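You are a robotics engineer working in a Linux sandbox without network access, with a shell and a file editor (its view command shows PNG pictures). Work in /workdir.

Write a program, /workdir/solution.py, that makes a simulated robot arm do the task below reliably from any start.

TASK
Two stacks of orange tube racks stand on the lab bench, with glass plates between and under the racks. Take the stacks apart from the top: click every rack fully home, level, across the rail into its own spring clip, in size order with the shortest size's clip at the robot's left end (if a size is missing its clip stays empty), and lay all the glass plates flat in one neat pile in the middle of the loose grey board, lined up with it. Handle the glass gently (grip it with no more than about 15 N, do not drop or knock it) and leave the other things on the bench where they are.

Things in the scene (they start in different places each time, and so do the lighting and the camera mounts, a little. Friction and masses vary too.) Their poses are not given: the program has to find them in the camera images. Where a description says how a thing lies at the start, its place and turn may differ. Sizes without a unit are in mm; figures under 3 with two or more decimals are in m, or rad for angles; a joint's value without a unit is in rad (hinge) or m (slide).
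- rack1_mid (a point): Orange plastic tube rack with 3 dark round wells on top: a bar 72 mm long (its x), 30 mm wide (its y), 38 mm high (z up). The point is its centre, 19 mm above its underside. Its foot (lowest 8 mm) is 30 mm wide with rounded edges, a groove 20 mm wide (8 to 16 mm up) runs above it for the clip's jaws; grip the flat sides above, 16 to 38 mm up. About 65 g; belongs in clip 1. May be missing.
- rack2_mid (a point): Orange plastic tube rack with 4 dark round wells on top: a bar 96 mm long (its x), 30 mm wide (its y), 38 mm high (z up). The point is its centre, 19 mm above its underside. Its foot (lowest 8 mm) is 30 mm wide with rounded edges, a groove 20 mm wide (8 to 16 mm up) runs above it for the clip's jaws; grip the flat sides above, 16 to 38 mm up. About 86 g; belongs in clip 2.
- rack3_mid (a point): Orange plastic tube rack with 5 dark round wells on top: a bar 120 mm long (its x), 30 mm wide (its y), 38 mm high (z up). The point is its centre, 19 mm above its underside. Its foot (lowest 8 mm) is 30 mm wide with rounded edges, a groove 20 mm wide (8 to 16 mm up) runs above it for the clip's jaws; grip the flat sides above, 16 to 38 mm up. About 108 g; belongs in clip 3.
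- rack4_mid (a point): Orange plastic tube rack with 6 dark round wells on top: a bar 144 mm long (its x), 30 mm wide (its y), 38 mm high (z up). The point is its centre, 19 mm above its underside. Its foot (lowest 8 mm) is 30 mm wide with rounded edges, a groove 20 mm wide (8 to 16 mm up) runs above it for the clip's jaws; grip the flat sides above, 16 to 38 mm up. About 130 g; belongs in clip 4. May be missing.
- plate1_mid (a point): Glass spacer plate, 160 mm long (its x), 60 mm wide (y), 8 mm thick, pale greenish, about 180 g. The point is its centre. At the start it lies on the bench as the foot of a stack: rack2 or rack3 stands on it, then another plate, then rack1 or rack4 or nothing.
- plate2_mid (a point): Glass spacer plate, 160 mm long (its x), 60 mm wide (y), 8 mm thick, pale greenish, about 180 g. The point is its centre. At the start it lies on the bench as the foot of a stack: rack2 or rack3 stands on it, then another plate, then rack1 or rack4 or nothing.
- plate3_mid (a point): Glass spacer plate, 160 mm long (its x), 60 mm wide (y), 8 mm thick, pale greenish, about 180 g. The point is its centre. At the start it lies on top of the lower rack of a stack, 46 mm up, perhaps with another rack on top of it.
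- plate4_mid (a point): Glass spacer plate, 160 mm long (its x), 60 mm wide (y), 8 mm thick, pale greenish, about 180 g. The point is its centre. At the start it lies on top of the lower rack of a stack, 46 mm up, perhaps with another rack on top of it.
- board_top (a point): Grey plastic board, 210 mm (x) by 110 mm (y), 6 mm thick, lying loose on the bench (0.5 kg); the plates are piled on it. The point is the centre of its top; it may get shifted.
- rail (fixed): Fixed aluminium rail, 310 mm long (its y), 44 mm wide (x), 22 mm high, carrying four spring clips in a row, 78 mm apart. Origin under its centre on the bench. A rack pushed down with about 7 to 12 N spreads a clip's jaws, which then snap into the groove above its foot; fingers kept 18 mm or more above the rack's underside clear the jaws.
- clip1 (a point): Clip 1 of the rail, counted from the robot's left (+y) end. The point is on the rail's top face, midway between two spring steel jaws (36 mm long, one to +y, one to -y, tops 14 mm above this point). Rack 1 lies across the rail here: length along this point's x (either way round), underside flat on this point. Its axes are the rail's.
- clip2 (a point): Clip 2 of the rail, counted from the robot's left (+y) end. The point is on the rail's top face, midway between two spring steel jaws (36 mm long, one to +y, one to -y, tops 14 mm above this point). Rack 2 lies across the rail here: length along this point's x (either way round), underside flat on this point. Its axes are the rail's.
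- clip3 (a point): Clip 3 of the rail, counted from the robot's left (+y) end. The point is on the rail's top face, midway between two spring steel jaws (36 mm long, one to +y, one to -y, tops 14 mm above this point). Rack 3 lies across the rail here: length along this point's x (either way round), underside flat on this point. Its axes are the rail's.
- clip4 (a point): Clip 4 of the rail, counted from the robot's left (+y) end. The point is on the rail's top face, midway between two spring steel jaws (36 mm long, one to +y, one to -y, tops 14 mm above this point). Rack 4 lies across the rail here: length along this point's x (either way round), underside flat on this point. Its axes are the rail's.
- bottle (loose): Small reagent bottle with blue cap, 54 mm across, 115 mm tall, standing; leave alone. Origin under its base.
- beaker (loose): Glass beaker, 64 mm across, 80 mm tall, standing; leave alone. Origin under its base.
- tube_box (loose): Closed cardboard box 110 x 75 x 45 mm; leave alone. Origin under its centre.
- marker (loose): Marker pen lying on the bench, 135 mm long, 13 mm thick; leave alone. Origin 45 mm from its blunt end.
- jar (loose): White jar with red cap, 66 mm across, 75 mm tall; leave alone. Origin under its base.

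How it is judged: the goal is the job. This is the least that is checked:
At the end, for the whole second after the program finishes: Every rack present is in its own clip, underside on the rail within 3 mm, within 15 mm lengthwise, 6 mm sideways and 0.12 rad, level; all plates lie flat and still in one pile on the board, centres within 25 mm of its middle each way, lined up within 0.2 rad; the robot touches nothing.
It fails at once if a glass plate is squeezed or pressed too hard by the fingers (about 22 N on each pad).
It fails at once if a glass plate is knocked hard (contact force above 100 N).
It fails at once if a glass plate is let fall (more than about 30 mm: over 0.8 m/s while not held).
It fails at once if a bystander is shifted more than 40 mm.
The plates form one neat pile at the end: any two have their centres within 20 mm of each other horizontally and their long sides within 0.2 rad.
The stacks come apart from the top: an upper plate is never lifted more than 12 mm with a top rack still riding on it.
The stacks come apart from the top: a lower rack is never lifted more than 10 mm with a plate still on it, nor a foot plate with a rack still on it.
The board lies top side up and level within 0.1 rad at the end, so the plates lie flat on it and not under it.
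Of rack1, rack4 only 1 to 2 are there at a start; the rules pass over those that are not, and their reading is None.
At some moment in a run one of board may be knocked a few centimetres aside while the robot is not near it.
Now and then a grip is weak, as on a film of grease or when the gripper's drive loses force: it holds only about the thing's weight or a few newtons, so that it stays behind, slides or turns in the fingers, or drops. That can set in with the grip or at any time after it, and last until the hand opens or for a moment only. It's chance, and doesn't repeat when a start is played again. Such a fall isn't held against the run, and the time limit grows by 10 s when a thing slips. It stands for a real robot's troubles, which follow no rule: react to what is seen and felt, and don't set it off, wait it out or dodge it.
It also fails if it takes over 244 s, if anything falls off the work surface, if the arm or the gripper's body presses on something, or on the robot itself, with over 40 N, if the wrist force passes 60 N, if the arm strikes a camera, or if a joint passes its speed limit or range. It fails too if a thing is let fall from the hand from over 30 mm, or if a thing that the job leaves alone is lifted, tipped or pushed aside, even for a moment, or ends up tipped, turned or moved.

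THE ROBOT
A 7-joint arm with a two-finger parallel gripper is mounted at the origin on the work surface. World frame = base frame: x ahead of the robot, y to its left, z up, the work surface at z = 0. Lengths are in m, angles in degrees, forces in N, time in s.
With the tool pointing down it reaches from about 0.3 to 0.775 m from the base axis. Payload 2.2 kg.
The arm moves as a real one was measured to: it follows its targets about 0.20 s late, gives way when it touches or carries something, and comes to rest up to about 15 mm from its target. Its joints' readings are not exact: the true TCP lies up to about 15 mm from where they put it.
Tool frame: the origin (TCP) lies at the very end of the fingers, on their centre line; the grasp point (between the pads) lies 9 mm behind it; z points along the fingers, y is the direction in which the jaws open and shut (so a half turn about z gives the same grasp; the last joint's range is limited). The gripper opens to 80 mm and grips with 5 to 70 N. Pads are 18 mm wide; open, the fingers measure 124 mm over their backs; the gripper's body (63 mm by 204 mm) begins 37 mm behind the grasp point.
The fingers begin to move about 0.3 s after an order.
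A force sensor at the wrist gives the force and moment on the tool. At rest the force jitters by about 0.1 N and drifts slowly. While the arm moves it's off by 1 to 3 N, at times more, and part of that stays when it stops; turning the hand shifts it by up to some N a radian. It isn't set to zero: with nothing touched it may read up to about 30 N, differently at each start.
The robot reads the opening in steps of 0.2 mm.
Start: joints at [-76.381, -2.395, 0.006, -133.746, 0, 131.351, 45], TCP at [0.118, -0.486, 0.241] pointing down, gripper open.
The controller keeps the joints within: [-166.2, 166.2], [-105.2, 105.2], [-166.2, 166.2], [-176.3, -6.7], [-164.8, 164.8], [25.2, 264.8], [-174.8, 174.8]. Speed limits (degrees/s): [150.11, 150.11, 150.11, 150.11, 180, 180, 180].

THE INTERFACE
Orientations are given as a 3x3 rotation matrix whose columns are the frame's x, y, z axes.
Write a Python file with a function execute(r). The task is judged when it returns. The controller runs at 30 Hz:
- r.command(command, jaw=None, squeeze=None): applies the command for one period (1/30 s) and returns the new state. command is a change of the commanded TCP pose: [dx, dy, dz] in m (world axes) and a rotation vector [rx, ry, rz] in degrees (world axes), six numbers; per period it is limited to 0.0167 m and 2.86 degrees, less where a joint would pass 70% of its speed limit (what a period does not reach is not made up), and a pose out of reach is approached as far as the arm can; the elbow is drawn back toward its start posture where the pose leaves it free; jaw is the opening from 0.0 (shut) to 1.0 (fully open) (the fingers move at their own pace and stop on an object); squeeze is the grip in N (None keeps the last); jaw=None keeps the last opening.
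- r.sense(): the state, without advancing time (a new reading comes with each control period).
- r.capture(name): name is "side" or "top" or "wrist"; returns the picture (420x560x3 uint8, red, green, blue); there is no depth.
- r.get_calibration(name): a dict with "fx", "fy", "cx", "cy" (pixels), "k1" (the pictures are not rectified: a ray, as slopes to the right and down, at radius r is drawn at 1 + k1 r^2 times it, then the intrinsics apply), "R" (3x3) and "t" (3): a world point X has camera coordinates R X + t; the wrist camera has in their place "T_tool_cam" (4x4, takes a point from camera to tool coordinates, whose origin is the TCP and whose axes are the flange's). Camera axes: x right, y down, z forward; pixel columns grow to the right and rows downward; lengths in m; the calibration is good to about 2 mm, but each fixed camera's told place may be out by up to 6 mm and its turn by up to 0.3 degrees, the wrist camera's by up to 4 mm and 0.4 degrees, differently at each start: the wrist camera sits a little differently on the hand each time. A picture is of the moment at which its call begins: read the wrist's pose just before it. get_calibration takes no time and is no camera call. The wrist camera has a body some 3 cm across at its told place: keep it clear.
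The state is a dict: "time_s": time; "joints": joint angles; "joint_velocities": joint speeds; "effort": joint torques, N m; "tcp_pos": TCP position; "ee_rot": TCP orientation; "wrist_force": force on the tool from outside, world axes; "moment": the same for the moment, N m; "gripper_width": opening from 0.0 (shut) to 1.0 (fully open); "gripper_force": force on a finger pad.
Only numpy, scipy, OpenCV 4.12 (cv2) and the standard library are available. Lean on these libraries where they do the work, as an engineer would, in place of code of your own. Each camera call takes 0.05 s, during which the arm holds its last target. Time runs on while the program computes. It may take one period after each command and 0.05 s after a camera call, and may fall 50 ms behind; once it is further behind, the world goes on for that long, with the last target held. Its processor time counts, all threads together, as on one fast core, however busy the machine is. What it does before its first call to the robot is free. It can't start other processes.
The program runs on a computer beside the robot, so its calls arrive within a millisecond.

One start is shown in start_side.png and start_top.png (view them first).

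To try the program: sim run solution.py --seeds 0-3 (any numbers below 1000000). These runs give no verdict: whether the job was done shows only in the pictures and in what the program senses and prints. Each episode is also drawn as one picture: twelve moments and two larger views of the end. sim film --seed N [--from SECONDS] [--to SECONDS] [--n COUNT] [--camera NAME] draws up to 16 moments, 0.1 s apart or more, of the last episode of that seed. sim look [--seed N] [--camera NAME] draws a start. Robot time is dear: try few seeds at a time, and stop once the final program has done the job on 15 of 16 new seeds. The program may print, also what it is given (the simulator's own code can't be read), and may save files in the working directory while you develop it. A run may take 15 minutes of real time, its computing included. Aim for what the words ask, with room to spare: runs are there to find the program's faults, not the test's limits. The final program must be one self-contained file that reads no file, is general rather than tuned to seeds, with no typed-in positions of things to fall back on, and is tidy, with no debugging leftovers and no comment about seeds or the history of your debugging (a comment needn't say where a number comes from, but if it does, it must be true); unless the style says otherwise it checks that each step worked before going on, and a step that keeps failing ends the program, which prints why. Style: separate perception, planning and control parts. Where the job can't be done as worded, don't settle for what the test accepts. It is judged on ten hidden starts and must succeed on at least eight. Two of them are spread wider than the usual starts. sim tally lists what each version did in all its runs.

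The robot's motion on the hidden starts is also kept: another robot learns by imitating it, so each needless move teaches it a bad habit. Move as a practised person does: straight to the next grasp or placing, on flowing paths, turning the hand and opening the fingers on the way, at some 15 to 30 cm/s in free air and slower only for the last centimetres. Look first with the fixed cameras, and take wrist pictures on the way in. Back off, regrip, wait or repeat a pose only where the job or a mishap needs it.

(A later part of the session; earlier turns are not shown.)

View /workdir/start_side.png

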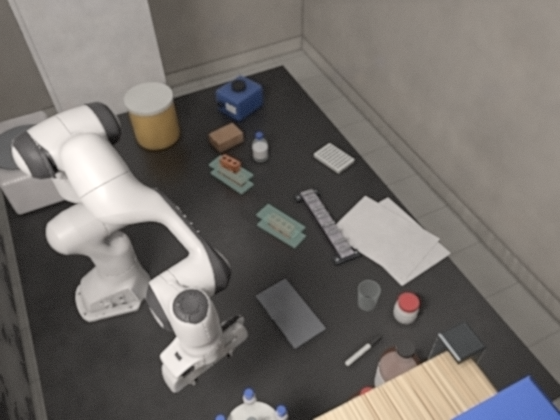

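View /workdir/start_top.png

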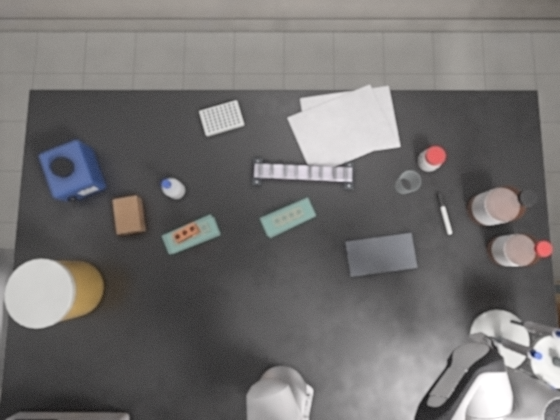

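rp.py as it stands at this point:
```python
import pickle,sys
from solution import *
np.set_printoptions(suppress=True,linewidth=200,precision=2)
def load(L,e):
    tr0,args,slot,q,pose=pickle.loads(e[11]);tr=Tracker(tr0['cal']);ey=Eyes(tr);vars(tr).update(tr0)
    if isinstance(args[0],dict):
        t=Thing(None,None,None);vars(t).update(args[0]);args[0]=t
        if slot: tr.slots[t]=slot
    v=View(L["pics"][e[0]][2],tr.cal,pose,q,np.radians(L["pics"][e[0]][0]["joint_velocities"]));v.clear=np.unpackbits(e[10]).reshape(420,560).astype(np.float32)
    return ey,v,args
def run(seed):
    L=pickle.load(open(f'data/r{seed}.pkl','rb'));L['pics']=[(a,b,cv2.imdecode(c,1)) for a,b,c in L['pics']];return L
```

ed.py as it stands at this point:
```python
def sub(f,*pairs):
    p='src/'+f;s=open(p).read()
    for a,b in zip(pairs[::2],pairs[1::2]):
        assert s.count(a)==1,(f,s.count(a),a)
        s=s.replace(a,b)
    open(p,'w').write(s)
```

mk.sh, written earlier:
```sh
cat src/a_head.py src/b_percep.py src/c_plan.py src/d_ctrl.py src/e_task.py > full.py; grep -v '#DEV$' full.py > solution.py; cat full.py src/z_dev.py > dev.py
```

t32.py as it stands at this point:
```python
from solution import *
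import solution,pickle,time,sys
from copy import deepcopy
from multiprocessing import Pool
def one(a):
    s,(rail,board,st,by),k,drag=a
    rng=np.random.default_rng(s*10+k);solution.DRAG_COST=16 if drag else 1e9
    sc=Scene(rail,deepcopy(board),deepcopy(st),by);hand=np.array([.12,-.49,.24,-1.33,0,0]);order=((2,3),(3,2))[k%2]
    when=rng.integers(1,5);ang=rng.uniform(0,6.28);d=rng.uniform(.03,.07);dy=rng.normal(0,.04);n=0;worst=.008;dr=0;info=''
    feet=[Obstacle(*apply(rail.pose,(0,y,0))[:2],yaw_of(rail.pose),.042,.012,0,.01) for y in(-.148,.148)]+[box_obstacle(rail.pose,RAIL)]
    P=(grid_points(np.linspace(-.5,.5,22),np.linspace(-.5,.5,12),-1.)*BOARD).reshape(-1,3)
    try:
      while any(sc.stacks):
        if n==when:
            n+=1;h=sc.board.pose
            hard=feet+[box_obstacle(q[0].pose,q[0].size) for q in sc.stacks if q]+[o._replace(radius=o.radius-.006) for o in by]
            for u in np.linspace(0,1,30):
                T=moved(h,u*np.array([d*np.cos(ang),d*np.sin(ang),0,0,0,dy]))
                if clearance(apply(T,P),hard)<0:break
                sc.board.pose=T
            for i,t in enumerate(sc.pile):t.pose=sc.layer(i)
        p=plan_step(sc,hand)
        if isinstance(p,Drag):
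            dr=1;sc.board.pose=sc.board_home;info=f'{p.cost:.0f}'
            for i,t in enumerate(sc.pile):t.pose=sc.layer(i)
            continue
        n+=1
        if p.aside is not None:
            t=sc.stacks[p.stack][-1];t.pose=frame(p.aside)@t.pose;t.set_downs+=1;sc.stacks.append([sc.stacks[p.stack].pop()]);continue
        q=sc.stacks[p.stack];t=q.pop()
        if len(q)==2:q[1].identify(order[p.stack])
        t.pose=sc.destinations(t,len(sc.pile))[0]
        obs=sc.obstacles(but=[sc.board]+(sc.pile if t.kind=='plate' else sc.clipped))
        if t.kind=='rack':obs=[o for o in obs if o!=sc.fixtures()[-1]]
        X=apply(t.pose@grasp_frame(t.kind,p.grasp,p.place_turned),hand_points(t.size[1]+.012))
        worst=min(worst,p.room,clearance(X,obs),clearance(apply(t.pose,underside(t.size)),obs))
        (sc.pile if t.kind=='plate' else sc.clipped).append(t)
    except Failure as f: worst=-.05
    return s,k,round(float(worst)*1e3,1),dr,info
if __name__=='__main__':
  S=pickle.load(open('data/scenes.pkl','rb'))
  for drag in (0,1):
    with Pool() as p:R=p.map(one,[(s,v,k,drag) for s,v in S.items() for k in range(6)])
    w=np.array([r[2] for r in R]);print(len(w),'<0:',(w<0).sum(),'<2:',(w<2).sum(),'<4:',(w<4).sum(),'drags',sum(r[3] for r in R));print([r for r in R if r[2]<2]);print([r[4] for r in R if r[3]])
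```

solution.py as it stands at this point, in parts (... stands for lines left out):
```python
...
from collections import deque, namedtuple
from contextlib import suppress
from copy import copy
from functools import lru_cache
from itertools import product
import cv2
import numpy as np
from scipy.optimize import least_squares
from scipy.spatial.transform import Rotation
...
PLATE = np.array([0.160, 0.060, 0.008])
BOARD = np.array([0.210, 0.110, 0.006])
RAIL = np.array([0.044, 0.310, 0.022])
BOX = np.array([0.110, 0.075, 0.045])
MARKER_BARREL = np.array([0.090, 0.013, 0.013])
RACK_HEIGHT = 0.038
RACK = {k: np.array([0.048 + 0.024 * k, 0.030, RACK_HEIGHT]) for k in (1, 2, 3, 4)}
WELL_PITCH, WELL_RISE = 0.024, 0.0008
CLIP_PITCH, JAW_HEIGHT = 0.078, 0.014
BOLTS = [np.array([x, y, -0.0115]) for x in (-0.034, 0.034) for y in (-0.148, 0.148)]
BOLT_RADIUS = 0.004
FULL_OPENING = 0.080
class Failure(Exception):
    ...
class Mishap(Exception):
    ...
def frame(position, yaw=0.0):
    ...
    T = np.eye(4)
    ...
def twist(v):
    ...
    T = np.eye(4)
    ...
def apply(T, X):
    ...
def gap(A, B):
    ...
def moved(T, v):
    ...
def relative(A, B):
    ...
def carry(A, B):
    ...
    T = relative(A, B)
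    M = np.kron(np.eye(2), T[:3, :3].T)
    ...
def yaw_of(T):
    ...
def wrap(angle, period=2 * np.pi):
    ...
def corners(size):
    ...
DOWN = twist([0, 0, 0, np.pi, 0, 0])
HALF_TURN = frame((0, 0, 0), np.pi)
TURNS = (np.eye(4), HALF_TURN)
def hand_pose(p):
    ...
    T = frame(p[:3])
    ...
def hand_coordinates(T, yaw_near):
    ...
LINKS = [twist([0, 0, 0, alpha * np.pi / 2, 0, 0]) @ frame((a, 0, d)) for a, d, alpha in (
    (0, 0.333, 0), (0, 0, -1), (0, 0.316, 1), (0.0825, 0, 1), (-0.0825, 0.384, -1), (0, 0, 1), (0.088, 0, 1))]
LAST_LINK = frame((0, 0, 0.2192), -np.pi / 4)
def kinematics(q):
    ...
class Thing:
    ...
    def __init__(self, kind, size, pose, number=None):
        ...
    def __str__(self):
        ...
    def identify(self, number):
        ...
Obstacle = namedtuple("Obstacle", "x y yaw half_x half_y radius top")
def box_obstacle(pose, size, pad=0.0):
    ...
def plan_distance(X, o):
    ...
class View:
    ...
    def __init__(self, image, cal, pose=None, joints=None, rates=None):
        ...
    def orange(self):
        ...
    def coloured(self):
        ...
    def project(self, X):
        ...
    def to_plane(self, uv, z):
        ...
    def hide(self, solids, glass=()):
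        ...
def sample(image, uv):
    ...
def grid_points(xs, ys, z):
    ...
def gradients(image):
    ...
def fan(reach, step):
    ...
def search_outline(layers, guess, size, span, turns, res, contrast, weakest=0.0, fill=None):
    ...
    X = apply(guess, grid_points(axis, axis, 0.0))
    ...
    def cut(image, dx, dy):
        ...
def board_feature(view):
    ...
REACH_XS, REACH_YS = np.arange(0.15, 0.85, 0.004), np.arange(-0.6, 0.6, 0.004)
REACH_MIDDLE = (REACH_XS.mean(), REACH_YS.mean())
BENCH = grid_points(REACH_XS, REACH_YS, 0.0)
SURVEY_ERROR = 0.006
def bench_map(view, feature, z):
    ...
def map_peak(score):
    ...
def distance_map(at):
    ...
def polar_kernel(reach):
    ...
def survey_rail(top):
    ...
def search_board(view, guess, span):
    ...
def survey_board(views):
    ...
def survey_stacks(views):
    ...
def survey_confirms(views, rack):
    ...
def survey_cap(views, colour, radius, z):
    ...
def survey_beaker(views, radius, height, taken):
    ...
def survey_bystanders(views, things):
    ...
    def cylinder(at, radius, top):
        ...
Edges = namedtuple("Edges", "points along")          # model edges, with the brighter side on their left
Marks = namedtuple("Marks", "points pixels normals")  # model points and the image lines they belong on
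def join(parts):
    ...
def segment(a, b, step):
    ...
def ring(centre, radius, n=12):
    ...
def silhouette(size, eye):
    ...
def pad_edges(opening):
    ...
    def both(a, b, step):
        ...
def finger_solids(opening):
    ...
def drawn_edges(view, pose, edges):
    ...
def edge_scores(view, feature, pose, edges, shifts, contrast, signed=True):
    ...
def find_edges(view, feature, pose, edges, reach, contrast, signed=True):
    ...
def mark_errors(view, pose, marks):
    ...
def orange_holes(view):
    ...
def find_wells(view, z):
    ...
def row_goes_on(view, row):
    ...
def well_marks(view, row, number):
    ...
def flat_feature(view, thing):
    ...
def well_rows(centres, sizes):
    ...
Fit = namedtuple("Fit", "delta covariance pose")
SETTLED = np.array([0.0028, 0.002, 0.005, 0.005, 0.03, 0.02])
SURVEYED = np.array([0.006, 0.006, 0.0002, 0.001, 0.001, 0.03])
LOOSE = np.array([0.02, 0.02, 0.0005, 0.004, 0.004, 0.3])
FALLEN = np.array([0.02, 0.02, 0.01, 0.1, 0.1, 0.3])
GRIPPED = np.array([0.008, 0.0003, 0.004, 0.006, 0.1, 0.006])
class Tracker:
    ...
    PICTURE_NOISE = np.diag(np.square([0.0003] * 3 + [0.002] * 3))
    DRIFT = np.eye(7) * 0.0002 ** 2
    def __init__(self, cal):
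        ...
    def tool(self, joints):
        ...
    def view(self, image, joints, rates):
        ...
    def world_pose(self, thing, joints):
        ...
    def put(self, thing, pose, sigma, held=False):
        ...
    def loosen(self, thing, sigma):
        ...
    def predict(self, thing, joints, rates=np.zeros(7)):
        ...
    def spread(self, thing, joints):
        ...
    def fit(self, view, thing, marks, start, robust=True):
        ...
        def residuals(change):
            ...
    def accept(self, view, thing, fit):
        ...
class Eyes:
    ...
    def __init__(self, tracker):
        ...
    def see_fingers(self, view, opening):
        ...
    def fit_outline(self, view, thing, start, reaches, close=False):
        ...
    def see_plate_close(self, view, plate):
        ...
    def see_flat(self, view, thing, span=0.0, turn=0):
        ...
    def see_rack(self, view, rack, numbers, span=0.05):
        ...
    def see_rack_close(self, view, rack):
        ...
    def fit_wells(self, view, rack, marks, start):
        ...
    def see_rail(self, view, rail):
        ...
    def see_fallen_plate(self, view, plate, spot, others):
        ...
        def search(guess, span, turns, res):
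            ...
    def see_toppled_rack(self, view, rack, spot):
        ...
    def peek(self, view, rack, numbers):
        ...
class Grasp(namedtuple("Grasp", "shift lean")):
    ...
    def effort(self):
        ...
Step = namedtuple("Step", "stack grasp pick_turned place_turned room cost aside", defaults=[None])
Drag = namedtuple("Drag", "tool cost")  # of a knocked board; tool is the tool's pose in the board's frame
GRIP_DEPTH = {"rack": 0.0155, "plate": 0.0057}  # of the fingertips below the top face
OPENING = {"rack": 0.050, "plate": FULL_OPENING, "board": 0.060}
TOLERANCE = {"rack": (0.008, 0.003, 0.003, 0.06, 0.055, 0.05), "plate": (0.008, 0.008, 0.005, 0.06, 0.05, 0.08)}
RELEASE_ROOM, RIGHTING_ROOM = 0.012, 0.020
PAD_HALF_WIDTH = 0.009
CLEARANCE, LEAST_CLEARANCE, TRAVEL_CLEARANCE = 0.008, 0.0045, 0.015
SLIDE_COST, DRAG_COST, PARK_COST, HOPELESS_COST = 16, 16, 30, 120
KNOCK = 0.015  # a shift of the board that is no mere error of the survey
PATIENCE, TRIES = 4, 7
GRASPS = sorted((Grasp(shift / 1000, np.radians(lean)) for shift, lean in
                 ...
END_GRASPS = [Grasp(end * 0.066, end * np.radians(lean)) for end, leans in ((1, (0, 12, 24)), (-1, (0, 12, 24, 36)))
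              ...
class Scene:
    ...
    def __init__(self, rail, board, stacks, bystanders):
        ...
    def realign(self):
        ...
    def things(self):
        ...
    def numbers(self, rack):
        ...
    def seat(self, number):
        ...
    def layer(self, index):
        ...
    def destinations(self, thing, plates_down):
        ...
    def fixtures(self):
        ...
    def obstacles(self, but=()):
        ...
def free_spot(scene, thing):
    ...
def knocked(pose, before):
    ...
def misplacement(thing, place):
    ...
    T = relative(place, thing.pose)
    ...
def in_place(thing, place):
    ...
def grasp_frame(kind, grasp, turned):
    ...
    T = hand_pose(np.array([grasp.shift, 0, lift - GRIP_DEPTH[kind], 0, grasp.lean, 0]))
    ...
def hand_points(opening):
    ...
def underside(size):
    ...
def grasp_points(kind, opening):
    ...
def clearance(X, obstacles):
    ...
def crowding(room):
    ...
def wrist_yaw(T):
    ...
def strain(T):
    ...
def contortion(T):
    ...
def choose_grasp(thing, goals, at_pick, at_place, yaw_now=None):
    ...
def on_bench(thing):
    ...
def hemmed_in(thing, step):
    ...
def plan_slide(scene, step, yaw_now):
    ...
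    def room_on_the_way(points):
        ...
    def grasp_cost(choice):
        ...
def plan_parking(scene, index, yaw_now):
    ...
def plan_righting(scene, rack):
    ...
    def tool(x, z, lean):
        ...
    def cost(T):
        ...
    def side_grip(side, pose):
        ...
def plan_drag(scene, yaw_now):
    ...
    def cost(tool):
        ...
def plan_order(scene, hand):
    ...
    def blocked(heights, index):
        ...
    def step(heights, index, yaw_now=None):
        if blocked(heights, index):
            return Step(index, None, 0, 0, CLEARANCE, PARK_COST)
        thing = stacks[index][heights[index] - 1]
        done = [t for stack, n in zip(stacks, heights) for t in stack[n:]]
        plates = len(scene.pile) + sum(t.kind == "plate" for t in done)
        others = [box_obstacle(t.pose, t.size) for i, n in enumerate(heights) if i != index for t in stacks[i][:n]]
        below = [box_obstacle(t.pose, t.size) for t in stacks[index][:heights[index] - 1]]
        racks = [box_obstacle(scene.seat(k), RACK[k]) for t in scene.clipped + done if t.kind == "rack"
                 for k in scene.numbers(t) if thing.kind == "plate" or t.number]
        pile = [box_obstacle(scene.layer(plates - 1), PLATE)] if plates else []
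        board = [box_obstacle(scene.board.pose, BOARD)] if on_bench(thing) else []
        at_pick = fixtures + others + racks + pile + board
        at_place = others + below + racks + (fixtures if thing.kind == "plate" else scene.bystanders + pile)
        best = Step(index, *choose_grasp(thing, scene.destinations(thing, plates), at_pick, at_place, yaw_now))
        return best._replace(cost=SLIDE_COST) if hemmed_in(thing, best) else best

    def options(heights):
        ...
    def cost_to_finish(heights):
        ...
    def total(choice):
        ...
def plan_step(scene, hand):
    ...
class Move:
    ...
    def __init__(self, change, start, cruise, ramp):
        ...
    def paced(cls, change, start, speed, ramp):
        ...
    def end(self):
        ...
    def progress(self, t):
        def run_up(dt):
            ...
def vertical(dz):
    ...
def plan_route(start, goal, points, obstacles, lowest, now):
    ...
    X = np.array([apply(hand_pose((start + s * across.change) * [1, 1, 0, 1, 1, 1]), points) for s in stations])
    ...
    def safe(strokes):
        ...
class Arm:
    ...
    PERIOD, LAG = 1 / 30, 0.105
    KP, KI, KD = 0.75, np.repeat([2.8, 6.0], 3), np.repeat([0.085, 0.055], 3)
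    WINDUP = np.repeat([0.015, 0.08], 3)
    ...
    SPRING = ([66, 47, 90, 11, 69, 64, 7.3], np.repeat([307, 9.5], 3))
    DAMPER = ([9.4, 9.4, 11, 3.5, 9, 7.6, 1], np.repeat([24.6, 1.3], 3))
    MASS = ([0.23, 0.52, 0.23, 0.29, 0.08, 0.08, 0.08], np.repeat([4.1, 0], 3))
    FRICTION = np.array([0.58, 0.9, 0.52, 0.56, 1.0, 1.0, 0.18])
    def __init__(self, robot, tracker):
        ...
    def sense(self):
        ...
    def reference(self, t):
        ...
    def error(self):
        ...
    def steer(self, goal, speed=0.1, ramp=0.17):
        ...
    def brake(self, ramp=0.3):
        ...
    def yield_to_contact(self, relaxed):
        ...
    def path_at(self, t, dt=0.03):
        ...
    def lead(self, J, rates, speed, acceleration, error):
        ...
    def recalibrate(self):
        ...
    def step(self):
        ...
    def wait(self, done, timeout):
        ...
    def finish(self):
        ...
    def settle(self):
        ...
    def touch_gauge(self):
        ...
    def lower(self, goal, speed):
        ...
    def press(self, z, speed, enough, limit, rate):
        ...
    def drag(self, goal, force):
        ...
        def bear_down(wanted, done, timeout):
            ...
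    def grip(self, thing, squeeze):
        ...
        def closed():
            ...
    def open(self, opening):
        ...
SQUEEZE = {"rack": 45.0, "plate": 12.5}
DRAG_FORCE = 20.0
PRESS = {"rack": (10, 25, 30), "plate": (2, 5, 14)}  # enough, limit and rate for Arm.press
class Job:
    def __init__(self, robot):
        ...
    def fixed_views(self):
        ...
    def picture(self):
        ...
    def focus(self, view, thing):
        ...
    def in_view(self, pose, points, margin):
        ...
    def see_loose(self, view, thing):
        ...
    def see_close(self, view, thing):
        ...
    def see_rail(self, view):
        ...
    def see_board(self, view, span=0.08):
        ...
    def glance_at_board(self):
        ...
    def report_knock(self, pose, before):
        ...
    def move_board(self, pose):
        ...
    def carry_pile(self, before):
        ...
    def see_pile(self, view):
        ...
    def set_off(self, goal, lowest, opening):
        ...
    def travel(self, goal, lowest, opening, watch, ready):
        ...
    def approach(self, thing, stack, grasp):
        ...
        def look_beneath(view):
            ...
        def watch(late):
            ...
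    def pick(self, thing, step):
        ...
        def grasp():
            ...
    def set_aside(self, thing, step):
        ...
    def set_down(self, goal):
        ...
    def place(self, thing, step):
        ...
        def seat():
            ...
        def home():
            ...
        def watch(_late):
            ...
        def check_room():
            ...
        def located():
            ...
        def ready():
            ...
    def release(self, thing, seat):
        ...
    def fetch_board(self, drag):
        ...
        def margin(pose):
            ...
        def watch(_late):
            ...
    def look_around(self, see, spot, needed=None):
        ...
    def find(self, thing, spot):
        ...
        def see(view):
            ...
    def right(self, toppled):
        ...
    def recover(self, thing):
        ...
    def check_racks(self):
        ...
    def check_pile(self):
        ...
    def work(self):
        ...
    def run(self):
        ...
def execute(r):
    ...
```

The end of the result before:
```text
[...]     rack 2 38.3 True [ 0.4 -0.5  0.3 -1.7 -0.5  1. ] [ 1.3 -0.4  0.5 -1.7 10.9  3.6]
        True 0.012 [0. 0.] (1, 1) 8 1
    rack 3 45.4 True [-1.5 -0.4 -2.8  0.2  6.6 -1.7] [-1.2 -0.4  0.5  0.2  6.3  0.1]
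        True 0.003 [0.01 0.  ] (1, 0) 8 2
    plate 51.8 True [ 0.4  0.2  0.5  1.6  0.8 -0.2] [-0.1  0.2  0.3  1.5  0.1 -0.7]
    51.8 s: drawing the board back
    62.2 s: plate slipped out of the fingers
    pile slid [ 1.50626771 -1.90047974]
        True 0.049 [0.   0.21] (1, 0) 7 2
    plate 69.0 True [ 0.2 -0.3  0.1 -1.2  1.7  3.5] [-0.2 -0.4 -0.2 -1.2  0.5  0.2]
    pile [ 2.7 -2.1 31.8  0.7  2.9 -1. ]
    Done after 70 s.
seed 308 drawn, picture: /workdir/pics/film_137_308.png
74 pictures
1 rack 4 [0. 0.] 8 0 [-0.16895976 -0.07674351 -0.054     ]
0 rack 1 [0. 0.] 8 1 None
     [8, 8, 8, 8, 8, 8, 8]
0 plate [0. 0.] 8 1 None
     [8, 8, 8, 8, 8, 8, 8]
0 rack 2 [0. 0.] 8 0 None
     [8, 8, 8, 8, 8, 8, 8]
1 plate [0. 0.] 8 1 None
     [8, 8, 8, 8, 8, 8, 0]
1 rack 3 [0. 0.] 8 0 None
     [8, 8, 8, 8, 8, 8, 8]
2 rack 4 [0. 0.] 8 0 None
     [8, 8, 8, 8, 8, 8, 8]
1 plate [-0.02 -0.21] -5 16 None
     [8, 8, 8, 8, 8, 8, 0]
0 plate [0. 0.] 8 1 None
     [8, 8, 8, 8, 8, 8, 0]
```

```bash
cd /workdir && python - <<'E'
from rp import *
for s,a,b in(('308',61.3,62.4),('308',64.8,66.3),('315',66.1,67.2),('315',69.5,71)):
    L=run(s);print(s)
    S=[x for x in L['steps'] if a<x[0]<b];f0=S[0][3]['wrist_force']
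    for x in S[::2]: print(round(x[0],2),x[2][:3,3]*1e3,round(x[3]['gripper_width']*80,1),round(x[3]['gripper_force'],1),x[3]['wrist_force']-f0)
E
python an.py 308 p 51 71
```

View /workdir/pics/p.png

```text
308
61.32 [404.24 375.08   4.17] 80.0 0.0 [0. 0. 0.]
61.38 [404.08 374.97   3.87] 80.0 0.0 [0.09 0.36 0.3 ]
61.45 [403.86 375.22   3.9 ] 80.0 0.0 [ 0.41 -0.05 -0.1 ]
61.52 [403.6  375.49   3.91] 80.0 0.0 [0.28 0.26 0.26]
61.58 [403.45 375.62   3.93] 76.7 0.0 [-0.06  0.38  0.4 ]
61.65 [403.44 375.6    3.95] 70.8 0.0 [0.16 0.24 0.33]
61.72 [403.56 375.53   3.99] 64.4 0.0 [0.17 0.11 0.2 ]
61.78 [403.8  375.57   4.06] 59.5 12.5 [ 0.05  0.6  -0.73]
61.9 [403.97 375.55   4.14] 59.5 12.5 [-0.03  0.04 -1.31]
61.97 [404.05 375.64   4.21] 59.5 12.5 [ 0.14  0.4  -0.64]
62.03 [404.09 375.76   4.27] 59.5 12.5 [ 0.01  0.48 -0.81]
62.1 [404.2  375.9    4.63] 59.5 12.5 [-0.25 -0.26 -2.09]
62.17 [404.67 376.08   6.78] 59.2 12.5 [-0.64  0.15 -1.51]
62.23 [405.76 374.95  12.15] 52.3 0.0 [ 0.2   1.66 -0.89]
62.3 [407.64 370.69  21.74] 38.9 0.0 [-0.12  1.12 -1.3 ]
62.37 [409.82 364.92  34.53] 25.7 0.0 [ 0.46 -0.77  0.24]
308
64.83 [402.47 375.58  22.05] 80.0 0.0 [0. 0. 0.]
64.9 [402.48 375.46  17.13] 80.0 0.0 [ 0.52 -1.79  0.38]
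64.97 [402.71 375.31  12.48] 80.0 0.0 [ 0.64 -0.61  0.63]
65.03 [402.93 375.26   8.56] 80.0 0.0 [ 0.19 -0.47  0.27]
65.1 [402.82 375.25   5.72] 80.0 0.0 [ 0.25 -0.45  0.28]
65.17 [402.46 375.04   4.15] 80.0 0.0 [ 0.2  -1.14  0.01]
65.23 [402.38 374.87   3.86] 80.0 0.0 [ 0.07 -1.15  0.58]
65.3 [402.54 374.9    3.96] 80.0 0.0 [ 0.12 -1.04  0.6 ]
65.37 [402.51 374.95   4.  ] 80.0 0.0 [-0.16 -1.09  0.65]
65.43 [402.35 375.13   4.01] 76.7 0.0 [-0.21 -0.82  0.3 ]
65.5 [402.24 375.26   4.03] 70.8 0.0 [-0.32 -0.94  0.36]
65.57 [402.28 375.24   4.07] 64.4 0.0 [-0.23 -0.99  0.32]
65.63 [402.37 375.18   4.12] 59.5 12.5 [ 0.08 -0.87  0.18]
65.75 [402.3  375.28   4.16] 59.5 12.5 [-0.03 -0.81 -1.04]
65.82 [402.23 375.34   4.17] 59.5 12.5 [-0.1  -1.07 -0.9 ]
65.88 [402.23 375.37   4.19] 59.5 12.5 [ 0.05 -1.07 -1.14]
65.95 [402.43 375.43   4.51] 59.5 12.5 [ 0.35 -1.03 -1.71]
66.02 [403.22 375.83   6.53] 59.5 12.5 [-0.14 -0.35 -2.38]
66.08 [404.32 374.69  11.66] 59.5 12.5 [-0.27 -0.09 -1.92]
66.15 [405.77 370.62  20.72] 59.5 12.5 [ 0.14  0.02 -1.17]
66.22 [407.99 364.2   33.48] 59.5 12.5 [-0.19 -0.06 -1.51]
66.28 [411.12 355.55  48.34] 59.5 12.5 [-0.68  0.84 -1.37]
315
66.11 [528.85 420.38   2.95] 80.0 0.0 [0. 0. 0.]
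66.17 [528.75 420.66   2.99] 80.0 0.0 [0.41 0.75 0.4 ]
66.24 [528.65 420.78   2.97] 80.0 0.0 [-0.11  0.29  0.31]
66.31 [528.64 420.78   2.97] 78.8 0.0 [0.26 0.35 0.73]
66.38 [528.63 420.79   2.96] 73.9 0.0 [0.   0.45 0.44]
66.44 [528.63 420.77   2.95] 67.7 0.0 [-0.05  0.42  0.28]
66.51 [528.68 420.69   2.94] 61.1 0.0 [-0.01  0.38  0.26]
66.58 [528.75 420.61   2.95] 59.5 12.5 [-0.03  0.41  0.28]
66.69 [528.75 420.59   2.92] 59.5 12.5 [-0.16  0.27  1.36]
66.76 [528.75 420.59   2.9 ] 59.5 12.5 [-0.51  0.49  1.39]
66.83 [528.85 420.59   3.04] 59.5 12.5 [-0.5   0.35 -0.99]
66.89 [529.45 420.22   4.11] 59.5 12.5 [-0.37  1.61 -1.83]
66.96 [530.31 418.15   7.69] 59.0 12.4 [-0.63  2.07 -2.55]
67.03 [531.14 413.62  15.13] 46.3 0.0 [-0.85  1.92 -1.12]
67.09 [531.48 406.44  26.68] 33.1 0.0 [-0.32  0.23 -1.18]
67.16 [531.76 399.18  40.09] 20.0 0.0 [-1.37 -0.74  0.07]
315
69.53 [530.03 418.56  25.42] 80.0 0.0 [0. 0. 0.]
69.59 [530.   418.58  20.56] 80.0 0.0 [-1.06  0.5   0.03]
69.66 [529.94 418.5   15.65] 80.0 0.0 [-2.01  0.46 -0.02]
69.72 [529.96 418.55  11.  ] 80.0 0.0 [-0.82 -0.35 -0.08]
69.79 [530.   418.69   7.11] 80.0 0.0 [-0.74 -0.01  0.14]
69.86 [529.92 418.69   4.3 ] 80.0 0.0 [-0.38 -0.46 -0.25]
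69.92 [529.62 418.43   2.73] 80.0 0.0 [-0.52 -0.38 -0.67]
69.99 [529.51 418.31   2.43] 80.0 0.0 [-0.7  -0.21  0.2 ]
70.06 [529.6  418.39   2.52] 80.0 0.0 [-0.56 -0.28  0.22]
70.12 [529.6  418.39   2.51] 80.0 0.0 [-0.65 -0.32  0.27]
70.19 [529.63 418.35   2.5 ] 76.7 0.0 [-0.92 -0.38  0.17]
70.26 [529.64 418.33   2.5 ] 70.8 0.0 [-0.73 -0.46 -0.01]
70.33 [529.61 418.36   2.49] 64.4 0.0 [-0.77 -0.24  0.09]
70.39 [529.6  418.38   2.49] 59.5 12.5 [-1.04 -0.58 -0.8 ]
70.51 [529.59 418.39   2.49] 59.5 12.5 [-0.71 -0.41 -0.37]
70.58 [529.6  418.39   2.49] 59.5 12.5 [-0.62 -0.33 -0.19]
70.64 [529.6 418.4   2.5] 59.5 12.5 [-0.88 -0.43 -0.26]
70.71 [529.8  418.39   2.82] 59.5 12.5 [-1.23  0.02 -2.49]
70.78 [530.3  417.57   4.6 ] 59.5 12.5 [-0.14  0.91 -2.88]
70.84 [530.84 414.5    9.45] 59.5 12.5 [ 0.13  1.55 -2.7 ]
70.91 [531.13 408.46  18.3 ] 59.5 12.5 [-0.89  2.13 -3.86]
70.97 [531.27 399.61  31.04] 59.5 12.5 [-0.53  1.42 -2.69]
```

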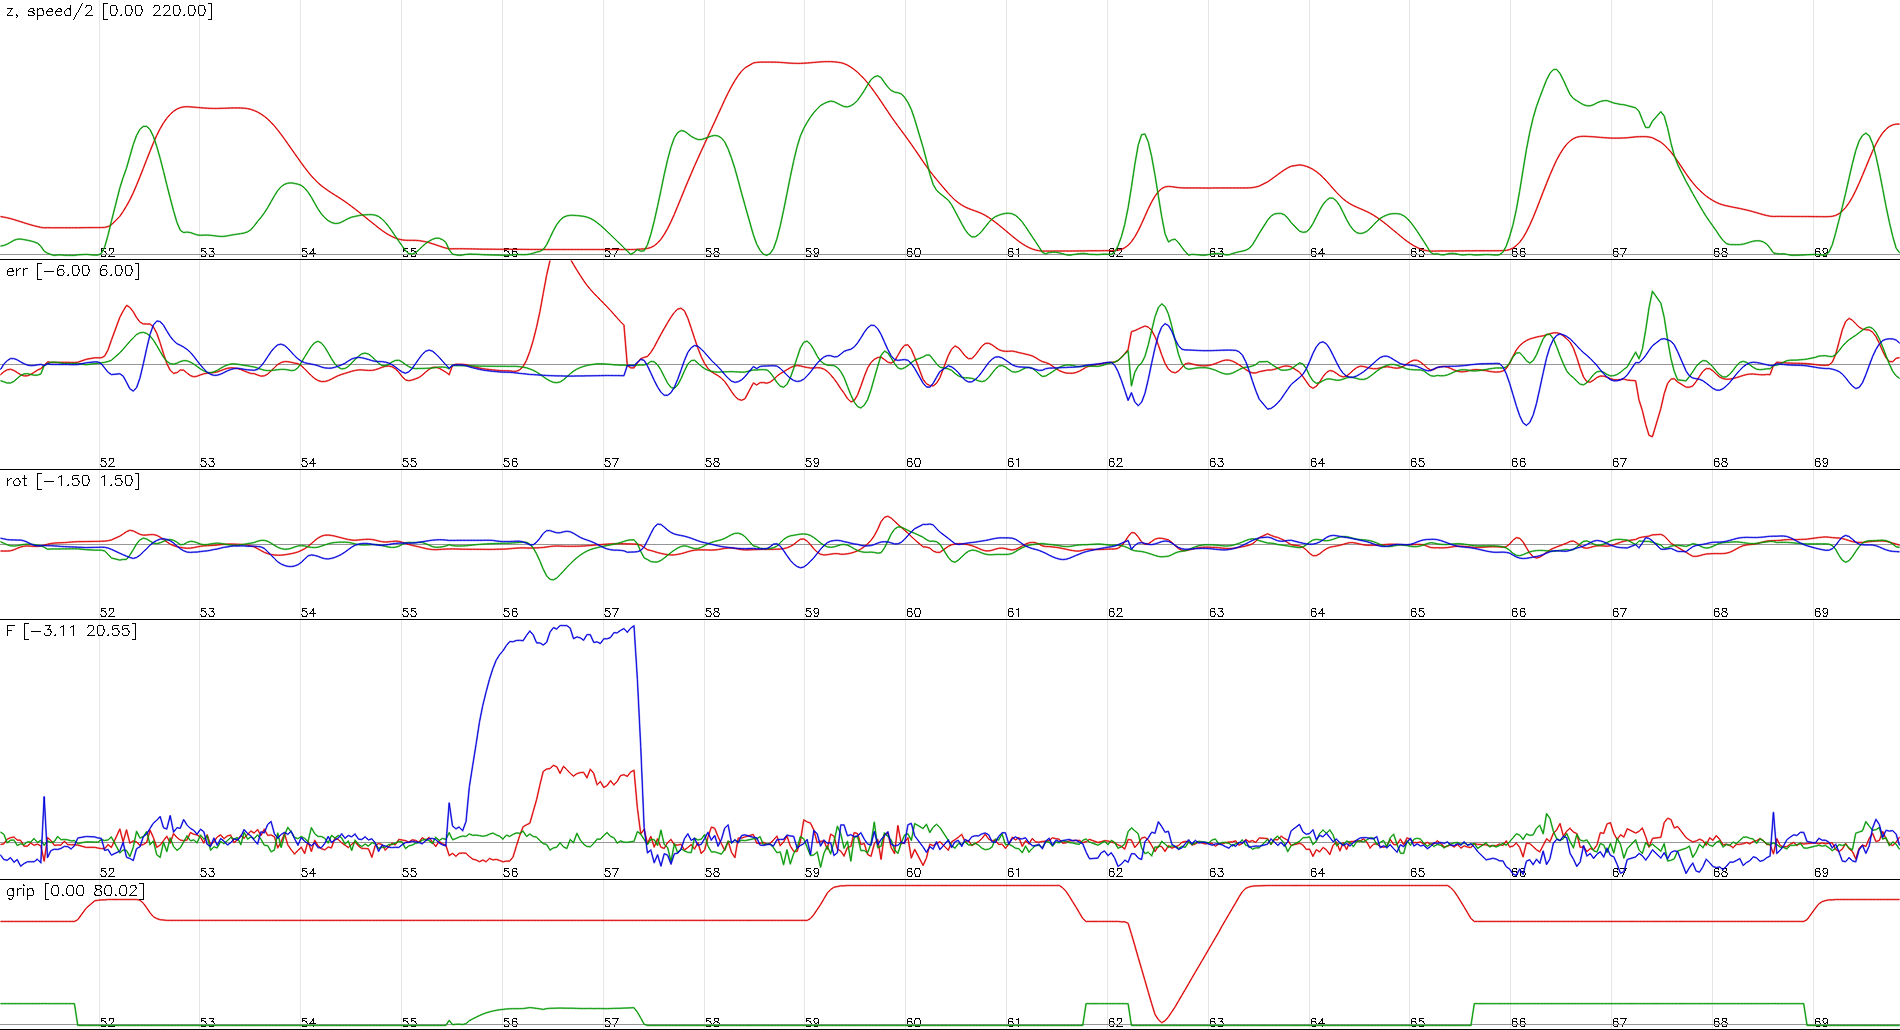

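```bash
cd /workdir && python - <<'E'
from ed import sub
sub('c_plan.py','best._replace(cost=SLIDE_COST) if','best._replace(cost=SLIDE_COST + 0.1 * crowding(best.room)) if')
E
sh mk.sh; awk 'length>120{print FNR": "length}' solution.py; python t11.py > /tmp/new.txt;  diff <(sed 's/ 0\.[0-9]*s//g' /tmp/old.txt) <(sed 's/ 0\.[0-9]*s//g' /tmp/new.txt); sed -i 's/for drag in (0,1)/for drag in (1,)/' t32.py; python t32.py | head -2
```

```text
1c1
< 6 h2(10,12)c26 pick:beaker1; h1(30,12)c16 pick:clipped-0  ||  same
---
> 6 h2(10,12)c26 pick:beaker1; h1(30,12)c19 pick:clipped-0  ||  same
5c5
< 101 h1(10,24)c16 pick:beaker4  ||  same
---
> 101 h1(10,24)c17 pick:beaker4  ||  same
9,11c9,11
< 209 ASIDE plate [0.066 0.   ][-50.   0.   0.] room8  ||  ASIDE plate [0.066 0.   ][-50.   0.   0.] room8
< 215 ASIDE rack 4 [0. 0.][-164.   49.  -54.] room8  ||  same
< 219 h1(0,0)c16 pick:bottle3  ||  same
---
> 209 ASIDE plate [0.066 0.   ][-50.   0.   0.] room8  ||  same
> 215 ASIDE rack 4 [0. 0.][-164.   49.  -54.] room8  ||  ASIDE rack 4 [0. 0.][-164.   49.  -54.] room8
> 219 h1(0,0)c18 pick:bottle3  ||  same
564 <0: 1 <2: 13 <4: 38 drags 37
[(6, 0, 0.6, 0, ''), (6, 1, 0.6, 0, ''), (6, 2, 0.6, 0, ''), (6, 3, 0.6, 0, ''), (6, 4, 0.6, 0, ''), (6, 5, 0.6, 0, ''), (30, 4, -1.4, 0, ''), (233, 0, 0.6, 0, ''), (233, 1, 0.6, 0, ''), (233, 2, 0.6, 0, ''), (233, 3, 0.6, 0, ''), (233, 4, 0.6, 0, ''), (233, 5, 0.6, 0, '')]
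```

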